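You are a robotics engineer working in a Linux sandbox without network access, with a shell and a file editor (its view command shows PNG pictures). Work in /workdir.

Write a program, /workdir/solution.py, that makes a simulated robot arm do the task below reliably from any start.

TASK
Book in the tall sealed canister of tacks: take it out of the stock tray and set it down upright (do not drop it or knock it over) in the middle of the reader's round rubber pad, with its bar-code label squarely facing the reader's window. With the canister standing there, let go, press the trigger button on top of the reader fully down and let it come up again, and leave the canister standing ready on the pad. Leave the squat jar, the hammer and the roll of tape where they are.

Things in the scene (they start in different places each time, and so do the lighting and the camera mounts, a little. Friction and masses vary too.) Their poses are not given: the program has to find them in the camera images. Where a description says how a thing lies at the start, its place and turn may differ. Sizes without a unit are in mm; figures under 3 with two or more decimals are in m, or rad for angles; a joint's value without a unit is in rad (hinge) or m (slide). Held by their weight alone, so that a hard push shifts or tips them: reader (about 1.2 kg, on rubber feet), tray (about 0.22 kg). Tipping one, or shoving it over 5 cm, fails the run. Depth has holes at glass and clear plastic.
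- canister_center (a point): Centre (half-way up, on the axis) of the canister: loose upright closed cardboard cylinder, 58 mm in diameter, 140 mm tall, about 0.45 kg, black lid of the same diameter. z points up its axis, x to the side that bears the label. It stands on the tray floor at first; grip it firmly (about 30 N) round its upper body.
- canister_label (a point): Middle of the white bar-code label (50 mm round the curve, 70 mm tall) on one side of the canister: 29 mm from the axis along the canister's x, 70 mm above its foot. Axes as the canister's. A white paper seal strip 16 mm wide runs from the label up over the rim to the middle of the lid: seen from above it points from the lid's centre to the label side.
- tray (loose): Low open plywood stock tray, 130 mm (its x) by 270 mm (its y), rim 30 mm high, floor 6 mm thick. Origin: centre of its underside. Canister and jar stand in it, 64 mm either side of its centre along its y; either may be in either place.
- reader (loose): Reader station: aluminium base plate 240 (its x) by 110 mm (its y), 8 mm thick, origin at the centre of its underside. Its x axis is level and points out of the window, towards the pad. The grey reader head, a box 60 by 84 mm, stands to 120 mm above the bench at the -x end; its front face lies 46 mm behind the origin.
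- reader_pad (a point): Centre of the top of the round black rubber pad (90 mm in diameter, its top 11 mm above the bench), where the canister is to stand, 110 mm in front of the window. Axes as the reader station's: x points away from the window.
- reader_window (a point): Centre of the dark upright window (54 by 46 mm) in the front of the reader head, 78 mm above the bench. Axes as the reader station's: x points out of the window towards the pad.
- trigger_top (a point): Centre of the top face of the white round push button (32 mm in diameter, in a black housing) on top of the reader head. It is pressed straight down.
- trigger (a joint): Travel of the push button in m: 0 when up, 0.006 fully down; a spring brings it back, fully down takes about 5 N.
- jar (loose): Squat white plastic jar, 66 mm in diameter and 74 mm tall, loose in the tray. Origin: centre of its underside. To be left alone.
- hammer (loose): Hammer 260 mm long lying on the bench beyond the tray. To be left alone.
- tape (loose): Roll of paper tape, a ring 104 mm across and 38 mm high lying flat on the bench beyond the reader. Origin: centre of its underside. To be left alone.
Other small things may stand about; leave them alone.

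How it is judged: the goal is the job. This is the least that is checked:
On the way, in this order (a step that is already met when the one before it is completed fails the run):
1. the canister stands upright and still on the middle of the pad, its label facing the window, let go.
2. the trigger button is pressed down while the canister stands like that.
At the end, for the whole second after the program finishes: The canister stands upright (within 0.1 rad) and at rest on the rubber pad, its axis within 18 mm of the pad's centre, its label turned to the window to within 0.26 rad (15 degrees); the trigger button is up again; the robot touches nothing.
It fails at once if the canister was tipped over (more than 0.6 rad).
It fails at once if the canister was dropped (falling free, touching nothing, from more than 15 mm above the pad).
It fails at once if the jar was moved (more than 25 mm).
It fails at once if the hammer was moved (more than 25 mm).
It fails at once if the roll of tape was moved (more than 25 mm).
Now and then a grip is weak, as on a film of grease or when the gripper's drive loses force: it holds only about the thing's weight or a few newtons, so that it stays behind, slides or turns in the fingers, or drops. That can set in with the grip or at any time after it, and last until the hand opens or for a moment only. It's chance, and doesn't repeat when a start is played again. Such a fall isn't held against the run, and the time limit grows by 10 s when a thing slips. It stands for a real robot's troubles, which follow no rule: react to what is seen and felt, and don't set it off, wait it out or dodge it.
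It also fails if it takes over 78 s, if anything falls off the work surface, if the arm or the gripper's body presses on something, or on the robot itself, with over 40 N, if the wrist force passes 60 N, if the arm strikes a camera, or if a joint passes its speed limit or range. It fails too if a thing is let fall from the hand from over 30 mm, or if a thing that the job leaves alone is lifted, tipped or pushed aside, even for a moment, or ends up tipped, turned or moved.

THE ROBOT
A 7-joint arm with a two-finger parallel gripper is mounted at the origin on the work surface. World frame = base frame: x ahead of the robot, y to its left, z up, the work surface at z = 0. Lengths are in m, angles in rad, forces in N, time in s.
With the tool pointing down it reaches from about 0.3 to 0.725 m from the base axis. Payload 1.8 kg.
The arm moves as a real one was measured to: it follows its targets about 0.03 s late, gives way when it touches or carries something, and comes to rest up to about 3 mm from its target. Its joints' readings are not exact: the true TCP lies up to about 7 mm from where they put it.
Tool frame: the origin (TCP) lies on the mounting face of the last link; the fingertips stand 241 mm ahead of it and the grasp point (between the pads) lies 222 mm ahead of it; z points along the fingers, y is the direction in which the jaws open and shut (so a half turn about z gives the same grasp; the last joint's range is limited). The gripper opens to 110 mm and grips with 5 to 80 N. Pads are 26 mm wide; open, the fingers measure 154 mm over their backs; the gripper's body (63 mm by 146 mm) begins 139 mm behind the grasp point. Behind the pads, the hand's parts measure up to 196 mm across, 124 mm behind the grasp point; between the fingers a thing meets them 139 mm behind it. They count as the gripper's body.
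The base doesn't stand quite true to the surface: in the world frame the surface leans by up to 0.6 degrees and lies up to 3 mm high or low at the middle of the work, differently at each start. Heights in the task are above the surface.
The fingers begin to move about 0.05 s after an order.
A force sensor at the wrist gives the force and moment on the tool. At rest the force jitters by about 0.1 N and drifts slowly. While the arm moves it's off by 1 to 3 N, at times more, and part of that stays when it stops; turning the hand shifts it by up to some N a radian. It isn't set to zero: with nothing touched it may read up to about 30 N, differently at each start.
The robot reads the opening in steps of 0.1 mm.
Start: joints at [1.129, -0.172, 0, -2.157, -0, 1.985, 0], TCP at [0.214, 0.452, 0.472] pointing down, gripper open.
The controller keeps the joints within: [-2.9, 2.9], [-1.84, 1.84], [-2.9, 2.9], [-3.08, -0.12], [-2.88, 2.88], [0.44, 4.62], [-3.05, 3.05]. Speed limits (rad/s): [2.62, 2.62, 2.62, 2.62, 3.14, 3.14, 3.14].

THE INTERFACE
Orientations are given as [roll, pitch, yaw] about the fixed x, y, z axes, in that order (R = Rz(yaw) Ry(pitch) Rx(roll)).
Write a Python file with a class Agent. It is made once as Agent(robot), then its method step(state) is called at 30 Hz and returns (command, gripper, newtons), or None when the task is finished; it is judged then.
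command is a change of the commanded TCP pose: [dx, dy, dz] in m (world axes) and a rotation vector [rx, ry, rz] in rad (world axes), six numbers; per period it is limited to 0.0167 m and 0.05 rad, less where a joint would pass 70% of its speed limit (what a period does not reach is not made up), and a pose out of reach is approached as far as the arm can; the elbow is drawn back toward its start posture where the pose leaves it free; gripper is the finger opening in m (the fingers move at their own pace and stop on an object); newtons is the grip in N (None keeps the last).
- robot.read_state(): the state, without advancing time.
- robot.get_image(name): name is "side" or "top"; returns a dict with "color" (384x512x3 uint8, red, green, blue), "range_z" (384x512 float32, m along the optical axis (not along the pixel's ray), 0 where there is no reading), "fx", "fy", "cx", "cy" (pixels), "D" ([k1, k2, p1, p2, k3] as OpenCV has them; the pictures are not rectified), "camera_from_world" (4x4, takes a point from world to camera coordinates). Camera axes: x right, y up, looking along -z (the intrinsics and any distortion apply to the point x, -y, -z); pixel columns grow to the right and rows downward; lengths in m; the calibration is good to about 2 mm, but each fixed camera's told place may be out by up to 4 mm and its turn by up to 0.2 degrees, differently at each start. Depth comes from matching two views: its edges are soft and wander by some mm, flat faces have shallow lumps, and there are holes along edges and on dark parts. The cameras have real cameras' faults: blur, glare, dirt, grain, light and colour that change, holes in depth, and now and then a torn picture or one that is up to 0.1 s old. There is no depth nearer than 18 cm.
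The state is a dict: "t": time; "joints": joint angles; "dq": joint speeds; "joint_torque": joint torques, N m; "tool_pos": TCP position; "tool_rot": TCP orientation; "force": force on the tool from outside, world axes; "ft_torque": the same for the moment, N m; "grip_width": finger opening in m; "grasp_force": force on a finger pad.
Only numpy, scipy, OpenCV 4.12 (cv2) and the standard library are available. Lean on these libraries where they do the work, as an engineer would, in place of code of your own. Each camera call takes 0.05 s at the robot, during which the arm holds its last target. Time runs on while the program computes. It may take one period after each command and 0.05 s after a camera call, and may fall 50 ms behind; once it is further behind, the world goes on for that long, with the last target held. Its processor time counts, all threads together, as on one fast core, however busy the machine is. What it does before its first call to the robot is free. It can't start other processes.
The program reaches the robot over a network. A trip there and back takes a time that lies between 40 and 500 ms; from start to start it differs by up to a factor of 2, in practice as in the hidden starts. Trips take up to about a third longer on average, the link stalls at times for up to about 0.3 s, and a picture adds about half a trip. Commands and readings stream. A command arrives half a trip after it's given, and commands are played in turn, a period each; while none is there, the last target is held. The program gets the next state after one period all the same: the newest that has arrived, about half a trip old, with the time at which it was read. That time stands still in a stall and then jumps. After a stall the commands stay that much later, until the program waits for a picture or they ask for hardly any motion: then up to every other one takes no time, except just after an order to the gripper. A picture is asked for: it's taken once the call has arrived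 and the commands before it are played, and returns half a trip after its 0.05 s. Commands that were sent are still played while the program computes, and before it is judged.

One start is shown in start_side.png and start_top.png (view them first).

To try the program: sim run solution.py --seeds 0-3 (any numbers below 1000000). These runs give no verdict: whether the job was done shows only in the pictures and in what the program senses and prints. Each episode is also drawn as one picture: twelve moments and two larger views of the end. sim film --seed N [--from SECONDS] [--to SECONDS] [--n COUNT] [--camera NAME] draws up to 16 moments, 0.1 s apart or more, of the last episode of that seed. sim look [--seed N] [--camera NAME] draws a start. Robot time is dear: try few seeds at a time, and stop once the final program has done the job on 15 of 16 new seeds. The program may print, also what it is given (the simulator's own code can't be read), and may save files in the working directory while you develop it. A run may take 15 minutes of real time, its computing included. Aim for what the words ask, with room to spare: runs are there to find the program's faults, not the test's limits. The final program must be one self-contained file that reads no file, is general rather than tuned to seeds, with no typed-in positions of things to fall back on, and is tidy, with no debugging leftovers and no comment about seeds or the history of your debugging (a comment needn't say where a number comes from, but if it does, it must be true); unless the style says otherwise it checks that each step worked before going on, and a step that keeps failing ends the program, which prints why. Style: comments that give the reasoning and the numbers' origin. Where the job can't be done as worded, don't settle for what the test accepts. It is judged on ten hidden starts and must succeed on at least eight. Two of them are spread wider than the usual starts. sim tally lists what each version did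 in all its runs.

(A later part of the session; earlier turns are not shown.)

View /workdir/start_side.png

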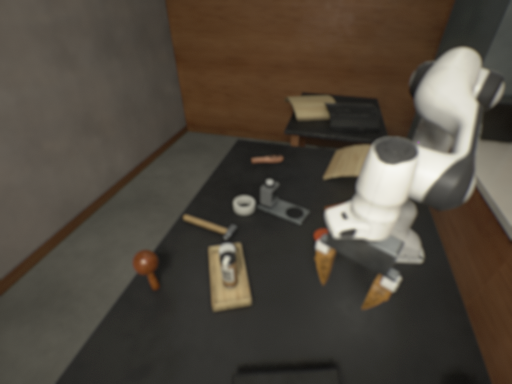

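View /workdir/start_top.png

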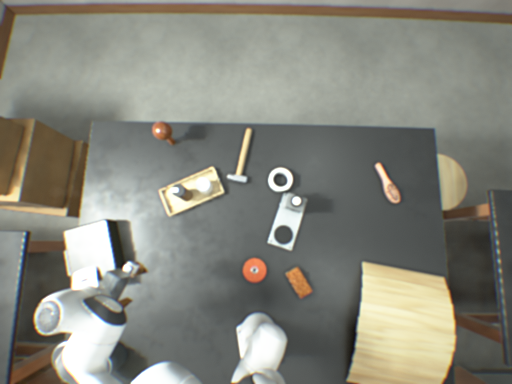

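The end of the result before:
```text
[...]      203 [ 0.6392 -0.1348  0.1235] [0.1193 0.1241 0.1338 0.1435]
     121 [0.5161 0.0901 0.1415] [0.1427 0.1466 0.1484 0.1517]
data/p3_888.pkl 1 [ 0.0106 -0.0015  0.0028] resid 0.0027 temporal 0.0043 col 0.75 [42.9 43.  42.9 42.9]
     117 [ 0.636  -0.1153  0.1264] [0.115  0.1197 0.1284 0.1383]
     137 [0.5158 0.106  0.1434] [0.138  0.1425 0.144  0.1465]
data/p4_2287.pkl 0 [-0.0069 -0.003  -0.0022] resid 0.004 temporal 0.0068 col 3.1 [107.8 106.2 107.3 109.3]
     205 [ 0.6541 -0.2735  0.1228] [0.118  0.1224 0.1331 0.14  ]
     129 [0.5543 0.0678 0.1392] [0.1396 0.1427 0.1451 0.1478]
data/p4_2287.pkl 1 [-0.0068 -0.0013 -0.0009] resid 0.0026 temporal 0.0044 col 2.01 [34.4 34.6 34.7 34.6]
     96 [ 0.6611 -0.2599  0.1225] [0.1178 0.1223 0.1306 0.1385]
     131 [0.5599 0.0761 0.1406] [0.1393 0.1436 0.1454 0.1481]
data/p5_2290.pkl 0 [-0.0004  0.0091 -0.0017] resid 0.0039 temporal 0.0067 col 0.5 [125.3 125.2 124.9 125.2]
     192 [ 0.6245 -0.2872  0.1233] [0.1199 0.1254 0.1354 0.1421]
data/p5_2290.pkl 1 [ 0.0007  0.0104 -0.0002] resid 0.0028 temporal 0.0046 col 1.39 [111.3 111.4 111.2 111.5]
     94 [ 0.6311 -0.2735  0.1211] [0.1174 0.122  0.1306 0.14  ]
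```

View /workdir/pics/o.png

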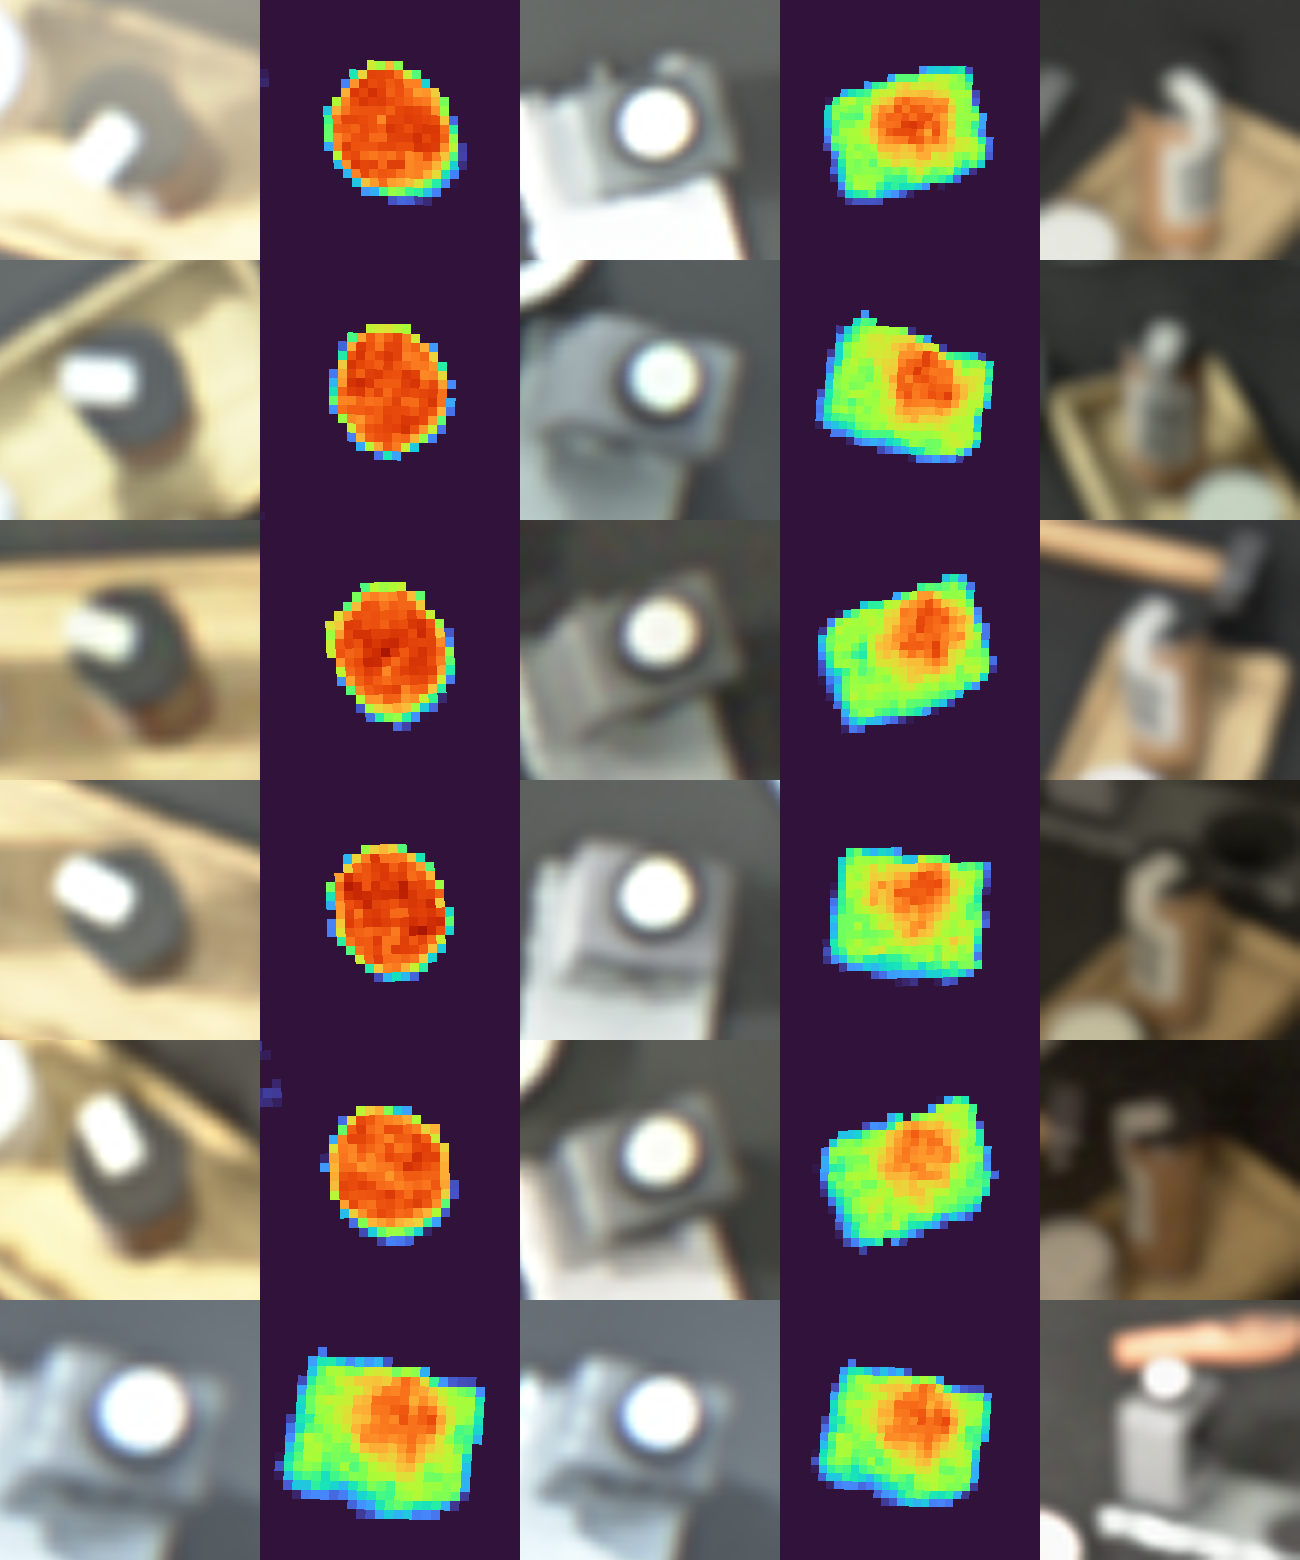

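```bash
cd /workdir; cat > dev/per.py <<'E'
import numpy as np, cv2
from scipy import ndimage, optimize
cv2.setNumThreads(1)
CAN_R, CAN_H = 0.029, 0.140
def unit(a): return np.stack([np.cos(a), np.sin(a)], -1)
def wrap(a): return (a+np.pi)%(2*np.pi)-np.pi
class View:
    def __init__(s, frames):
        f=frames[0]
        s.K=np.array([[f['fx'],0,f['cx']],[0,f['fy'],f['cy']],[0,0,1.]]); s.D=np.asarray(f['D'],float)
        s.T=np.diag([1.,-1,-1,1])@f['camera_from_world']
        s.eye=np.linalg.inv(s.T)[:3,3]
        s.color=np.median([f['color'] for f in frames],0).astype('f4')
        z=np.array([f['range_z'] for f in frames]); n=(z>0).sum(0)
        z=z.sum(0)/np.maximum(n,1)
        v,u=np.nonzero(n)
        s.pts=s.eye+s.rays(np.c_[u,v])*z[v,u,None]
        p=s.pts; p=p[(np.hypot(p[:,0],p[:,1])<.85)&(p[:,0]>.15)]
        s.plane=np.zeros(3)
        for tol in (.025,.012,.008):
            q=p[abs(p[:,2]-s.bench(p[:,:2]))<tol]
            s.plane=np.linalg.lstsq(np.c_[q[:,:2],np.ones(len(q))],q[:,2],rcond=None)[0]
        s.h=s.pts[:,2]-s.bench(s.pts[:,:2])
    def bench(s,xy): return xy@s.plane[:2]+s.plane[2]
    def rays(s,uv):
        n=cv2.undistortPoints(uv.reshape(-1,1,2).astype(float),s.K,s.D)[:,0]
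        return (np.c_[n,np.ones(len(n))]@s.T[:3,:3]).reshape(*uv.shape[:-1],3)
    def pixel(s,xy,h):
        P=np.concatenate([xy,(s.bench(xy)+h)[...,None]],-1)
        c=P.reshape(-1,3)@s.T[:3,:3].T+s.T[:3,3]
        return cv2.projectPoints(c,np.zeros(3),np.zeros(3),s.K,s.D)[0].reshape(xy.shape)
    def sample(s,img,xy,h):
        uv=s.pixel(xy,h); return ndimage.map_coordinates(img,[uv[...,1],uv[...,0]],order=1,mode='nearest')
def blobs(v):
    m=(v.h>.1)&(v.h<.3)&(np.hypot(*v.pts[:,:2].T)<.85)&(np.hypot(*v.pts[:,:2].T)>.25)
    p,h=v.pts[m,:2],v.h[m]
    ij=((p+.9)/.01).astype(int); g=np.zeros((180,180),bool); g[tuple(ij.T)]=1
    l=ndimage.label(g,np.ones((3,3)))[0][tuple(ij.T)]
    out=[]
    for k in np.flatnonzero(np.bincount(l)>25):
        q,hh=p[l==k],h[l==k]
        c,d,a=cv2.minAreaRect(q.astype('f4'))
        out.append((np.array(c),sorted(d),np.percentile(hh,[50,90]),len(q)))
    return out
def fit_lid(v,xy,top,gamma=2.2,band=.02,th0=None,side=False,dbg=None):
    S=2
    c0=v.pixel(xy,top-(.05 if side else 0)); u0,v0=np.round(c0).astype(int); N=22 if side else 14
    g=(np.arange((2*N+1)*S)+.5)/S-.5-N
    d=v.rays(np.stack(np.meshgrid(g+u0,g+v0),-1))
    zt=v.bench(xy)+top
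    P=v.eye[:2]+d[...,:2]*((zt-v.eye[2])/d[...,2])[...,None]
    sl=d[...,:2]/-d[...,2:]; sn=np.linalg.norm(sl,axis=-1); e=sl/sn[...,None]
    w=np.linalg.norm(P[N*S,N*S+1]-P[N*S,N*S])*1.5
    ramp=lambda x,k=1:np.clip(x/(w*k)+.5,0,1)
    obs=(v.color[v0-N:v0+N+1,u0-N:u0+N+1]/255)**gamma
    def layers(p):
        q=P-p[:2]*1e-3-xy; x=unit(p[2]); y=unit(p[2]+np.pi/2)
        lid=ramp(CAN_R-np.linalg.norm(q,axis=-1))
        strip=lid*ramp(.008-abs(q@y))*ramp(q@x)
        al=-(q*e).sum(-1); off=np.linalg.norm(q+al[...,None]*e,axis=-1)
        run=al-np.sqrt(np.maximum(CAN_R**2-off**2,0))
        wall=ramp(CAN_R-off)*(al>0)*ramp(CAN_H*sn-run)*(1-lid)
        hit=q+run[...,None]*e; arc=CAN_R*abs(np.arctan2(hit@y,hit@x))
        lab=ramp(.025-arc)*ramp(run-.035*sn)*ramp(.105*sn-run)
        st=ramp(.008-arc)*ramp(.035*sn-run)
        bd=ramp(band*sn-run)*(1-st)
        L=[lid-strip,strip,wall*st,wall*lab,wall*bd,wall*np.clip(1-st-lab-bd,0,1)]
        if side:
            sd=(q[...,0]*e[...,1]-q[...,1]*e[...,0])/CAN_R
            L+=[L[3]*sd,L[5]*sd,L[3]*ramp(.018-arc)*ramp(run-.047*sn)*ramp(.093*sn-run)]
        out=1-lid-wall
        L+=[out*b for b in B]
        L=cv2.GaussianBlur(np.stack(L,-1).astype('f4'),(0,0),abs(p[3])*S+.01)
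        return cv2.resize(L[...,0],(2*N+1,)*2).shape and L.reshape(2*N+1,S,2*N+1,S,-1).mean((1,3))
    q=P-xy; a=np.arctan2(*np.meshgrid(g,g)); B=[np.ones_like(a)]+[f(k*a) for k in (1,2,3,4) for f in (np.cos,np.sin)]
    qq=q.reshape(2*N+1,S,2*N+1,S,2).mean((1,3))
    if side: use=cv2.dilate((layers(np.array([0,0,0,.3]))[...,:6].sum(-1)>.5).astype('u1'),np.ones((3,3)))>0; use[N+10:]=0
    else: use=np.linalg.norm(qq,axis=-1)<CAN_R+.012
    def res(p,full=False):
        A=layers(p)[use].astype(float); c=np.linalg.solve(A.T@A+1e-3*np.eye(A.shape[1]),A.T@obs[use])
        if full: return A,c
        return (A@c-obs[use]).ravel()
    ths=np.arange(0,6.28,.26)
    def sc(t):
        A,c=res(np.array([0,0,t,1.]),1); return ((A@c-obs[use])**2).sum()+1e3*(c[1].mean()<c[0].mean())
    t=min(ths,key=sc)
    r=optimize.least_squares(lambda p:res(p-10),np.array([0,0,t,1.])+10,diff_step=2e-3,x_scale=[1,1,.07,.2],max_nfev=20); p=r.x-10
    A,c=res(p,1)
    if dbg is not None:
        m=np.zeros_like(obs);m[use]=A@c
        dbg.append(cv2.resize((np.hstack([obs,m]).clip(0,1)**(1/gamma)*255).astype('u1')[...,::-1],(400,200),interpolation=0))
    return xy+p[:2]*1e-3,wrap(p[2]),p[3],np.sqrt((r.fun**2).mean())/(c[1]-c[0]).mean(),c[:2].mean(1)
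E
cat > dev/t1.py <<'E'
import pickle,glob,time
from per import *
np.set_printoptions(precision=4,suppress=True)
rows=[]
for f in sorted(glob.glob('data/p*.pkl')):
    st,out=pickle.load(open(f,'rb'))
    t=time.time();top=View([o[2] for o in out[0::2]]);side=View([o[2] for o in out[1::2]]);print(f,time.time()-t)
    print('  holes all/any',[( (np.array([o[2]['range_z'] for o in out[c::2]])[:,130:300,120:400]==0).all(0).sum(),(out[c][2]['range_z'][130:300,120:400]==0).sum()) for c in (0,1)])
    dbg=[]
    for v in (top,side):
        for b in blobs(v):
            if b[2][1]<.17:print('  ',b[0],np.array(b[1]),b[2],b[3])
    c=[b for b in blobs(top) if b[2][0]>.135 and b[2][1]<.16][0][0]
    cs=min(blobs(side),key=lambda b:np.linalg.norm(b[0]-c))[0]
    for v,cc,sd in((top,c,0),(side,cs,1)):
      for gam in (1,2.2):
        t=time.time();r=fit_lid(v,cc,.146,gam,side=sd,dbg=dbg);print('    ',sd,gam,r[0],np.degrees(r[1]).round(1),np.array(r[2:4]),r[4],round(time.time()-t,2))
    print('   single',[np.degrees(fit_lid(View([o[2]]),c,.146)[1]).round(1) for o in out[0::2]])
    rows.append(np.hstack(dbg))
cv2.imwrite('pics/o.png',np.vstack(rows))
E
OMP_NUM_THREADS=1 python3 dev/t1.py
```

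View /workdir/pics/o.png

```text
data/p0_883.pkl 0.2649369239807129
  holes all/any [(np.int64(98), np.int64(1393)), (np.int64(4015), np.int64(8190))]
   [-0.0955  0.5757] [0.0395 0.0656] [0.1191 0.1363] 111
   [ 0.5056 -0.2104] [0.0612 0.0818] [0.1214 0.1415] 265
   [0.5618 0.1896] [0.0588 0.0614] [0.1428 0.1482] 171
   [ 0.5015 -0.2144] [0.0556 0.0972] [0.1198 0.1354] 142
   [0.5554 0.1762] [0.0533 0.0767] [0.1386 0.1486] 250
     0 1 [0.5606 0.1868] 142.2 [1.2267 0.0659] [0.5922 1.1841] 0.14
     0 2.2 [0.5606 0.1868] 141.6 [1.1312 0.0629] [0.3147 1.2639] 0.24
     1 1 [0.557  0.1821] 143.8 [1.8139 0.0195] [0.1753 1.2373] 0.48
     1 2.2 [0.5546 0.1827] 138.6 [1.4798 0.0232] [0.0087 0.8978] 0.5
   single [np.float64(141.3), np.float64(141.3), np.float64(141.2), np.float64(142.0)]
data/p1_886.pkl 0.21241378784179688
  holes all/any [(np.int64(115), np.int64(1440)), (np.int64(3708), np.int64(6365))]
   [-0.1025  0.5683] [0.0188 0.0614] [0.1141 0.1353] 34
   [0.4947 0.0939] [0.052  0.0595] [0.144  0.1485] 144
   [ 0.5095 -0.2766] [0.0603 0.0882] [0.1229 0.1416] 269
   [0.4959 0.0681] [0.0574 0.097 ] [0.1374 0.1458] 219
   [ 0.5103 -0.2852] [0.0641 0.1003] [0.1203 0.1336] 144
     0 1 [0.4946 0.0916] 87.8 [1.177  0.0626] [0.3924 1.2624] 0.22
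     0 2.2 [0.4946 0.0917] 87.6 [0.9481 0.0562] [0.1299 1.25  ] 0.19
     1 1 [0.496  0.0832] 82.9 [2.1189 0.0166] [0.1452 1.398 ] 0.48
     1 2.2 [0.4958 0.0847] 81.1 [1.6282 0.0223] [0.0101 0.7501] 0.6
   single [np.float64(87.6), np.float64(87.7), np.float64(87.5), np.float64(87.5)]
data/p2_885.pkl 0.17177820205688477
  holes all/any [(np.int64(178), np.int64(1904)), (np.int64(3595), np.int64(8560))]
   [-0.0865  0.7947] [0.0314 0.0923] [0.1329 0.1388] 51
   [0.6015 0.1723] [0.0527 0.0627] [0.1438 0.1493] 154
   [ 0.6481 -0.256 ] [0.0662 0.0868] [0.1212 0.1411] 257
   [0.6033 0.1642] [0.0536 0.084 ] [0.1387 0.1466] 223
   [ 0.6484 -0.2423] [0.0531 0.078 ] [0.12   0.1353] 116
     0 1 [0.5964 0.1677] 67.7 [1.1173 0.0733] [0.3272 1.1448] 0.2
     0 2.2 [0.5972 0.1685] 69.5 [0.8264 0.0687] [0.093  1.0407] 0.19
     1 1 [0.5983 0.1713] 70.2 [1.9443 0.0204] [0.1602 1.3621] 0.52
     1 2.2 [0.5992 0.1722] 72.8 [1.5863 0.0257] [-0.0135  0.9567] 0.41
   single [np.float64(69.7), np.float64(69.4), np.float64(69.3), np.float64(69.4)]
data/p3_888.pkl 0.20063304901123047
  holes all/any [(np.int64(160), np.int64(1538)), (np.int64(4074), np.int64(8788))]
   [-0.2352  0.7018] [0.0313 0.067 ] [0.1027 0.1069] 66
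   [-0.0997  0.5643] [0.0133 0.0937] [0.1206 0.1341] 59
   [0.5199 0.0908] [0.0557 0.0576] [0.1445 0.1503] 152
   [ 0.6434 -0.1372] [0.0646 0.0805] [0.1212 0.139 ] 256
   [0.5185 0.0888] [0.0576 0.0836] [0.1373 0.1454] 216
   [ 0.6418 -0.1348] [0.0692 0.0974] [0.1164 0.1345] 156
     0 1 [0.5177 0.0925] 64.5 [1.4501 0.0534] [0.3826 1.4237] 0.21
     0 2.2 [0.5178 0.0927] 64.1 [1.2836 0.0545] [0.1086 1.5135] 0.19
     1 1 [0.5136 0.0975] 53.2 [1.7668 0.0243] [0.1202 0.9534] 0.45
     1 2.2 [0.5161 0.0984] 60.6 [1.4734 0.0226] [0.0047 0.4603] 0.41
   single [np.float64(64.4), np.float64(64.5), np.float64(64.8), np.float64(64.2)]
data/p4_2287.pkl 0.17416596412658691
  holes all/any [(np.int64(139), np.int64(2017)), (np.int64(3715), np.int64(9438))]
   [-0.2112  0.7141] [0.0242 0.0306] [0.1053 0.1122] 32
   [-0.092   0.5693] [0.0177 0.0556] [0.1118 0.1385] 31
   [0.5589 0.0688] [0.0524 0.0606] [0.1422 0.1467] 150
   [ 0.6587 -0.2775] [0.0639 0.0862] [0.1207 0.138 ] 248
   [0.5628 0.0598] [0.0545 0.086 ] [0.1395 0.1471] 199
   [ 0.663  -0.2783] [0.0581 0.1013] [0.1195 0.1343] 131
     0 1 [0.5565 0.0678] 34.2 [1.5181 0.0581] [0.3266 1.4805] 0.18
     0 2.2 [0.5569 0.0685] 32.6 [1.2874 0.0589] [0.0795 1.508 ] 0.21
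     1 1 [0.5573 0.0699] 16.3 [1.7259 0.0212] [0.0916 0.8848] 0.57
     1 2.2 [0.5599 0.0698] 23.9 [1.4212 0.0238] [0.0037 0.3305] 0.5
   single [np.float64(32.8), np.float64(32.6), np.float64(32.8), np.float64(33.9)]
data/p5_2290.pkl 0.2400965690612793
  holes all/any [(np.int64(162), np.int64(1954)), (np.int64(3865), np.int64(8357))]
   [-0.1     0.5653] [0.0141 0.0594] [0.1136 0.1288] 44
   [0.4917 0.3713] [0.0576 0.0624] [0.1436 0.1495] 179
   [ 0.6254 -0.2904] [0.0651 0.0856] [0.1208 0.14  ] 263
   [0.4956 0.3554] [0.0557 0.0877] [0.1424 0.1457] 338
   [ 0.636  -0.2849] [0.0688 0.0921] [0.119  0.1337] 127
     0 1 [0.4928 0.3662] 140.0 [1.6072 0.0647] [0.5191 1.3464] 0.31
     0 2.2 [0.4927 0.3663] 140.3 [1.5232 0.0639] [0.2232 1.5108] 0.29
     1 1 [0.4964 0.3556] 137.6 [ 3.9284 -0.5849] [0.7758 0.6336] 0.5
     1 2.2 [0.4967 0.3555] 137.9 [ 3.933 -0.358] [0.6322 0.2622] 0.63
   single [np.float64(140.4), np.float64(140.3), np.float64(140.3), np.float64(140.0)]
```

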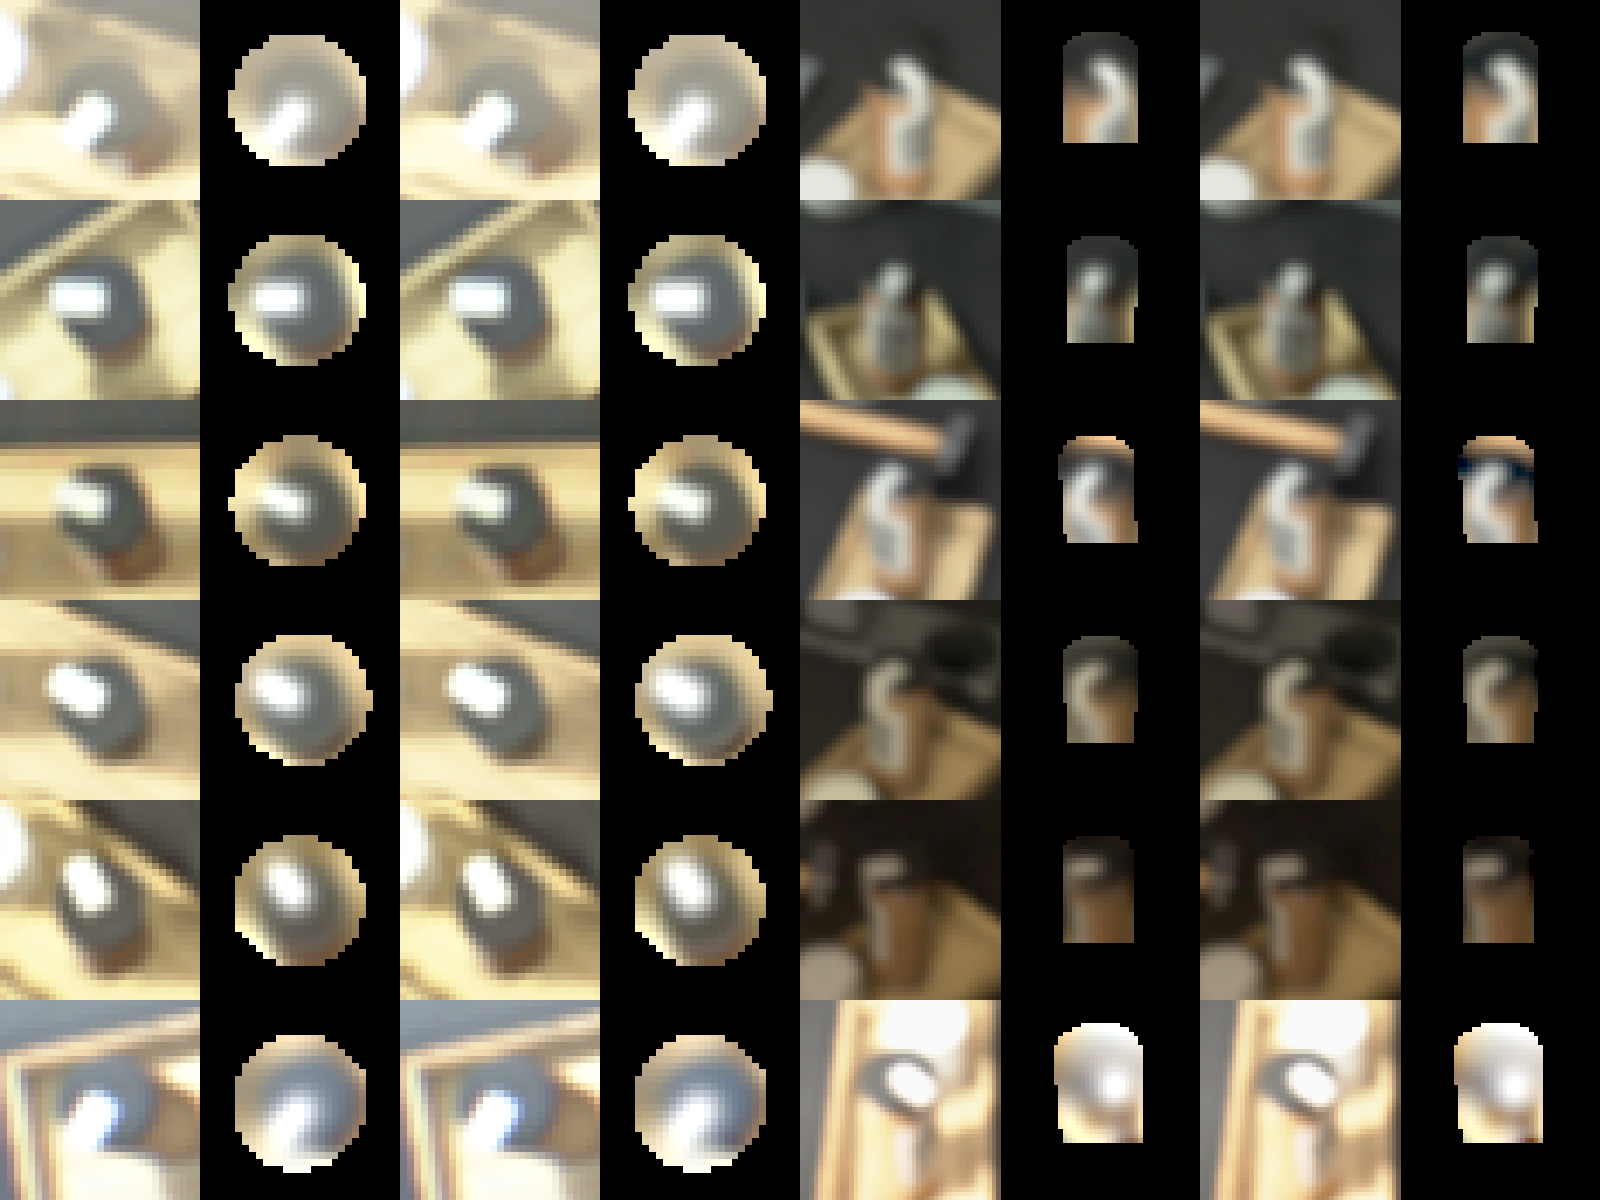

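```bash
cd /workdir; cat > dev/vision.py <<'E'
import cv2
import numpy as np
from scipy import ndimage, optimize
from scipy.sparse.csgraph import dijkstra
from scipy.spatial.transform import Rotation

cv2.setNumThreads(1)

CAN_R, CAN_H = 0.029, 0.140
TRAY_FLOOR = 0.006
PAD_R, PAD_H = 0.045, 0.011
PLATE_H, HEAD_H = 0.008, 0.120
PAD_TO_HEAD = 0.140
BUTTON_R, BUTTON_H = 0.016, 0.142

def unit(angle):
    return np.stack([np.cos(angle), np.sin(angle)], -1)

def wrap(angle):
    return (angle + np.pi) % (2 * np.pi) - np.pi

def norm(v):
    return np.linalg.norm(v, axis=-1)

def bearing(v):
    return np.arctan2(v[1], v[0])

class View:
    def __init__(self, frames):
        f = frames[0]
        self.K = np.array([[f["fx"], 0, f["cx"]], [0, f["fy"], f["cy"]], [0, 0, 1.0]])
        self.D = np.asarray(f["D"], float)
        self.T = np.diag([1.0, -1, -1, 1]) @ f["camera_from_world"]
        self.eye = np.linalg.inv(self.T)[:3, 3]
        self.color = np.median([f["color"] for f in frames], axis=0) / 255
        self.grey = self.color.mean(-1)
        depth = np.array([f["range_z"] for f in frames])
        count = (depth > 0).sum(0)
        v, u = np.nonzero(count)
        points = self.eye + self.rays(np.c_[u, v]) * (depth.sum(0)[v, u] / count[v, u])[:, None]
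        points = points[(norm(points[:, :2]) < 0.9) & (points[:, 0] > 0.1)]
        self.xy, z = points[:, :2], points[:, 2]
        self.plane = np.zeros(3)
        for tolerance in (0.025, 0.012, 0.008):
            on = abs(z - self.bench(self.xy)) < tolerance
            self.plane = np.linalg.lstsq(np.c_[self.xy[on], np.ones(on.sum())], z[on], rcond=None)[0]
        self.height = z - self.bench(self.xy)

    def bench(self, xy):
        return xy @ self.plane[:2] + self.plane[2]

    def rays(self, uv):
        n = cv2.undistortPoints(uv.reshape(-1, 1, 2).astype(float), self.K, self.D)[:, 0]
        return (np.c_[n, np.ones(len(n))] @ self.T[:3, :3]).reshape(*uv.shape[:-1], 3)

    def pixel(self, xy, height):
        points = np.concatenate([xy, (self.bench(xy) + height)[..., None]], -1).reshape(-1, 3)
        points = points @ self.T[:3, :3].T + self.T[:3, 3]
        return cv2.projectPoints(points, np.zeros(3), np.zeros(3), self.K, self.D)[0].reshape(xy.shape)

    def brightness(self, xy, height):
        uv = self.pixel(xy, height)
        return ndimage.map_coordinates(self.grey, [uv[..., 1], uv[..., 0]], order=1, mode="nearest")

    def blobs(self, low, high):
        keep = (self.height > low) & (self.height < high)
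        xy, height = self.xy[keep], self.height[keep]
        cell = tuple(((xy + 0.9) / 0.01).astype(int).T)
        grid = np.zeros((181, 181), bool)
        grid[cell] = True
        label = ndimage.label(grid, np.ones((3, 3)))[0][cell]
        return [(xy[label == k], height[label == k]) for k in np.flatnonzero(np.bincount(label) > 40)]

def fit_lid(view, xy, top):
    half, fine = 14, 2
    size = 2 * half + 1
    u0, v0 = np.round(view.pixel(xy, top)).astype(int)
    grid = (np.arange(size * fine) + 0.5) / fine - 0.5 - half
    rays = view.rays(np.stack(np.meshgrid(grid + u0, grid + v0), -1))
    slope = rays[..., :2] / -rays[..., 2:]
    at_lid = view.eye[:2] + slope * (view.eye[2] - view.bench(xy) - top) - xy
    lean = np.maximum(norm(slope), 1e-6)
    outward = slope / lean[..., None]
    around = np.arctan2(at_lid[..., 1], at_lid[..., 0])
    backdrop = [np.ones_like(around)] + [f(k * around) for k in range(1, 5) for f in (np.cos, np.sin)]

    def shrink(image):
        return image.reshape(size, fine, size, fine, -1).mean((1, 3))

    def inside(distance):
        return np.clip(distance / 0.003 + 0.5, 0, 1)

    used = norm(shrink(at_lid)) < CAN_R + 0.012
    seen = view.color[v0 - half:v0 + half + 1, u0 - half:u0 + half + 1][used] ** 2.2

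    def paint(p):
        q = at_lid - p[:2] / 1000
        along, across, bloom = unit(p[2]), unit(p[2] + np.pi / 2), p[4] / 1000
        lid = inside(CAN_R - norm(q))
        strip = inside(0.008 + bloom - abs(q @ across)) * inside(q @ along + bloom) * inside(CAN_R + bloom - norm(q))
        nearest = -(q * outward).sum(-1)
        miss = norm(q + nearest[..., None] * outward)
        run = nearest - np.sqrt(np.maximum(CAN_R ** 2 - miss ** 2, 0))
        wall = inside(CAN_R - miss) * (nearest > 0) * inside(CAN_H * lean - run) * (1 - lid)
        hit = q + run[..., None] * outward
        arc = CAN_R * abs(np.arctan2(hit @ across, hit @ along))
        upper = inside(0.035 * lean - run)
        paper = upper * inside(0.008 - arc) + (1 - upper) * inside(0.025 - arc) * inside(0.105 * lean - run)
        rim = inside(0.02 * lean - run)
        layers = [lid, wall * paper, wall * (1 - paper) * rim, wall * (1 - paper) * (1 - rim)]
        layers += [(1 - lid - wall) * b for b in backdrop]
        layers = np.stack([strip] + [layer * (1 - strip) for layer in layers], -1).astype(np.float32)
        A = shrink(cv2.GaussianBlur(layers, (0, 0), p[3] * fine))[used].astype(float)
        colors = np.linalg.solve(A.T @ A + 1e-3 * np.eye(A.shape[1]), A.T @ seen)
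        return (A @ colors - seen).ravel(), (colors[0] - colors[1]).mean()

    def misfit(p):
        residual, contrast = paint(p)
        return residual @ residual if contrast > 0 else np.inf

    start = min((np.array([0, 0, a, 1.0, 0.5]) for a in np.arange(0, 2 * np.pi, 0.26)), key=misfit)
    scale = np.array([1, 1, 0.07, 0.2, 1])
    fit = optimize.least_squares(
        lambda p: paint(p)[0], start, x_scale=scale, max_nfev=12, ftol=1e-3,
        jac=lambda p: optimize.approx_fprime(p, lambda x: paint(x)[0], 0.05 * scale),
        bounds=([-12, -12, -np.inf, 0.5, -1], [12, 12, np.inf, 2.5, 4]))
    residual, contrast = paint(fit.x)
    return xy + fit.x[:2] / 1000, wrap(fit.x[2]), contrast / residual.std(), fit.x

def find_canister(view):
    found = []
    for xy, height in view.blobs(0.10, 0.25):
        top = np.percentile(height, 70)
        lid = xy[height > top - 0.015]
        centre, sides, _ = cv2.minAreaRect(lid.astype(np.float32))
        if abs(top - CAN_H - TRAY_FLOOR) < 0.014 and 0.04 < min(sides) and max(sides) < 0.075:
            found.append((*fit_lid(view, lid.mean(0), top), top))
    return max(found, key=lambda c: c[2], default=None)

def find_reader(view):
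    ring = unit(np.linspace(0, 2 * np.pi, 24, endpoint=False))
    def rim_contrast(centre, radius, gap, height):
        c = centre[..., None, :]
        return view.brightness(c + (radius + gap) * ring, height) - view.brightness(c + (radius - gap) * ring, height)
    def refine(score, start, step):
        simplex = np.vstack([start, start + np.diag(step)])
        return optimize.minimize(lambda p: -score(p), start, method="Nelder-Mead",
                                 options=dict(initial_simplex=simplex, xatol=1e-4, fatol=1e-3)).x
    found = []
    for xy, height in view.blobs(0.10, 0.25):
        head, sides, turn = cv2.minAreaRect(xy.astype(np.float32))
        if not (abs(np.median(height) - HEAD_H) < 0.012 and 0.045 < min(sides) < 0.08 and 0.07 < max(sides) < 0.115):
            continue
        head = np.array(head)
        forward = np.radians(turn) + (sides[0] > sides[1]) * np.pi / 2
        turns = forward + np.add.outer([0, np.pi], np.linspace(-0.4, 0.4, 29)).ravel()
        pads = (head + np.multiply.outer(PAD_TO_HEAD + np.linspace(-0.008, 0.008, 5), unit(turns))).reshape(-1, 2)
        score = np.percentile(rim_contrast(pads, PAD_R, 0.005, PAD_H), 25, axis=-1)
        found.append((score.max(), head, pads[score.argmax()]))
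    score, head, pad = max(found, key=lambda c: c[0])
    pad = refine(lambda p: rim_contrast(p, PAD_R, 0.004, PAD_H).mean(), pad, [0.002] * 2)
    g = np.linspace(-0.024, 0.024, 13)
    spots = head + np.stack(np.meshgrid(g, g), -1).reshape(-1, 2)
    white = lambda p: -rim_contrast(p, BUTTON_R, 0.005, BUTTON_H).mean(-1)
    button = refine(white, spots[white(spots).argmax()], [0.002] * 2)
    y0=bearing(pad-button)
    def edges(p):
        x,y=unit(p[0]),unit(p[0]+np.pi/2); c=pad+np.linspace(-.07,.05,20)[:,None]*x+p[1]*y
        return sum((view.brightness(c+s*.051*y,PLATE_H)-view.brightness(c+s*.059*y,PLATE_H)).mean() for s in(1,-1))
    e=refine(edges,np.array([y0,0]),[.02,.002])
    return dict(score=score, pad=pad, button=button, white=white(button), d=norm(pad-button), head_off=head-button, yaw=y0, dyaw=np.degrees(e[0]-y0), off=e[1],
      hb=np.median(view.height[norm(view.xy-button)<.01]))
E
cat > dev/t2.py <<'E'
import pickle,glob,time
from vision import *
np.set_printoptions(precision=4,suppress=True,legacy='1.25')
for f in sorted(glob.glob('data/p*.pkl')):
    st,out=pickle.load(open(f,'rb'))
    t=time.time();top=View([o[2] for o in out[0::2]]);t1=time.time()
    c=find_canister(top);t2=time.time();r=find_reader(top)
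    print(f,np.diff([t,t1,t2,time.time()]));print('  ',c[0],np.degrees(c[1]),c[2:]);print('  ',{k:np.round(v,4) for k,v in r.items()})
E
OMP_NUM_THREADS=1 python3 dev/t2.py
```

```text
data/p0_883.pkl [0.1583 0.1383 0.0898]
   [0.5587 0.1878] 139.5822489796594 (17.816978281574187, array([1.7296, 2.9453, 2.4362, 0.6549, 2.7612]), 0.1460085406752513)
   {'score': 0.2839, 'pad': array([ 0.368 , -0.2454]), 'button': array([ 0.5061, -0.2092]), 'white': 0.4139, 'd': 0.1427, 'head_off': array([-0.0005, -0.0013]), 'yaw': -2.8853, 'dyaw': -0.7284, 'off': -0.0013, 'hb': 0.1451}
data/p1_886.pkl [0.1337 0.1348 0.0931]
   [0.4942 0.0921] 86.83586088935175 (19.94797864353446, array([3.3598, 0.8856, 1.5156, 0.6781, 1.816 ]), 0.14632303795542556)
   {'score': 0.2556, 'pad': array([ 0.3736, -0.2397]), 'button': array([ 0.5133, -0.2749]), 'white': 0.4691, 'd': 0.1441, 'head_off': array([-0.0038, -0.0017]), 'yaw': 2.8948, 'dyaw': -0.8836, 'off': -0.0007, 'hb': 0.1434}
data/p2_885.pkl [0.1058 0.182  0.0829]
   [0.598 0.169] 71.73247621955892 (22.886807653409576, array([2.8548, 0.6081, 1.252 , 0.8498, 0.5725]), 0.1463966697330782)
   {'score': 0.2759, 'pad': array([ 0.5153, -0.3002]), 'button': array([ 0.6495, -0.2528]), 'white': 0.4825, 'd': 0.1424, 'head_off': array([-0.0014, -0.0033]), 'yaw': -2.8019, 'dyaw': -0.5896, 'off': -0.0012, 'hb': 0.143}
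data/p3_888.pkl [0.1672 0.19   0.11  ]
   [0.5191 0.0935] 66.94016344145801 (17.595346703390653, array([2.9757, 3.3418, 1.1683, 0.7462, 2.724 ]), 0.14768826402782845)
   {'score': 0.3545, 'pad': array([ 0.5041, -0.1149]), 'button': array([ 0.6436, -0.1362]), 'white': 0.458, 'd': 0.1411, 'head_off': array([-0.0002, -0.001 ]), 'yaw': 2.9896, 'dyaw': -1.2002, 'off': -0.001, 'hb': 0.1435}
data/p4_2287.pkl [0.0965 0.1742 0.1285]
   [0.5585 0.0681] 36.38916564185513 (14.160393788659286, array([4.2804, 0.2919, 0.6351, 0.7742, 2.2846]), 0.1447397471080764)
   {'score': 0.3687, 'pad': array([ 0.5241, -0.3229]), 'button': array([ 0.6592, -0.2746]), 'white': 0.4676, 'd': 0.1434, 'head_off': array([-0.0005, -0.0029]), 'yaw': -2.7983, 'dyaw': -0.7587, 'off': -0.0021, 'hb': 0.1398}
data/p5_2290.pkl [0.1053 0.1634 0.0912]
   [0.4916 0.3692] 148.41571322132023 (15.033775271692006, array([2.3405, 3.978 , 2.5903, 0.6817, 3.7897]), 0.14622896982120873)
   {'score': 0.3178, 'pad': array([ 0.4903, -0.2581]), 'button': array([ 0.6289, -0.2893]), 'white': 0.3732, 'd': 0.1421, 'head_off': array([-0.0035, -0.0011]), 'yaw': 2.9199, 'dyaw': -0.365, 'off': -0.002, 'hb': 0.1418}
```

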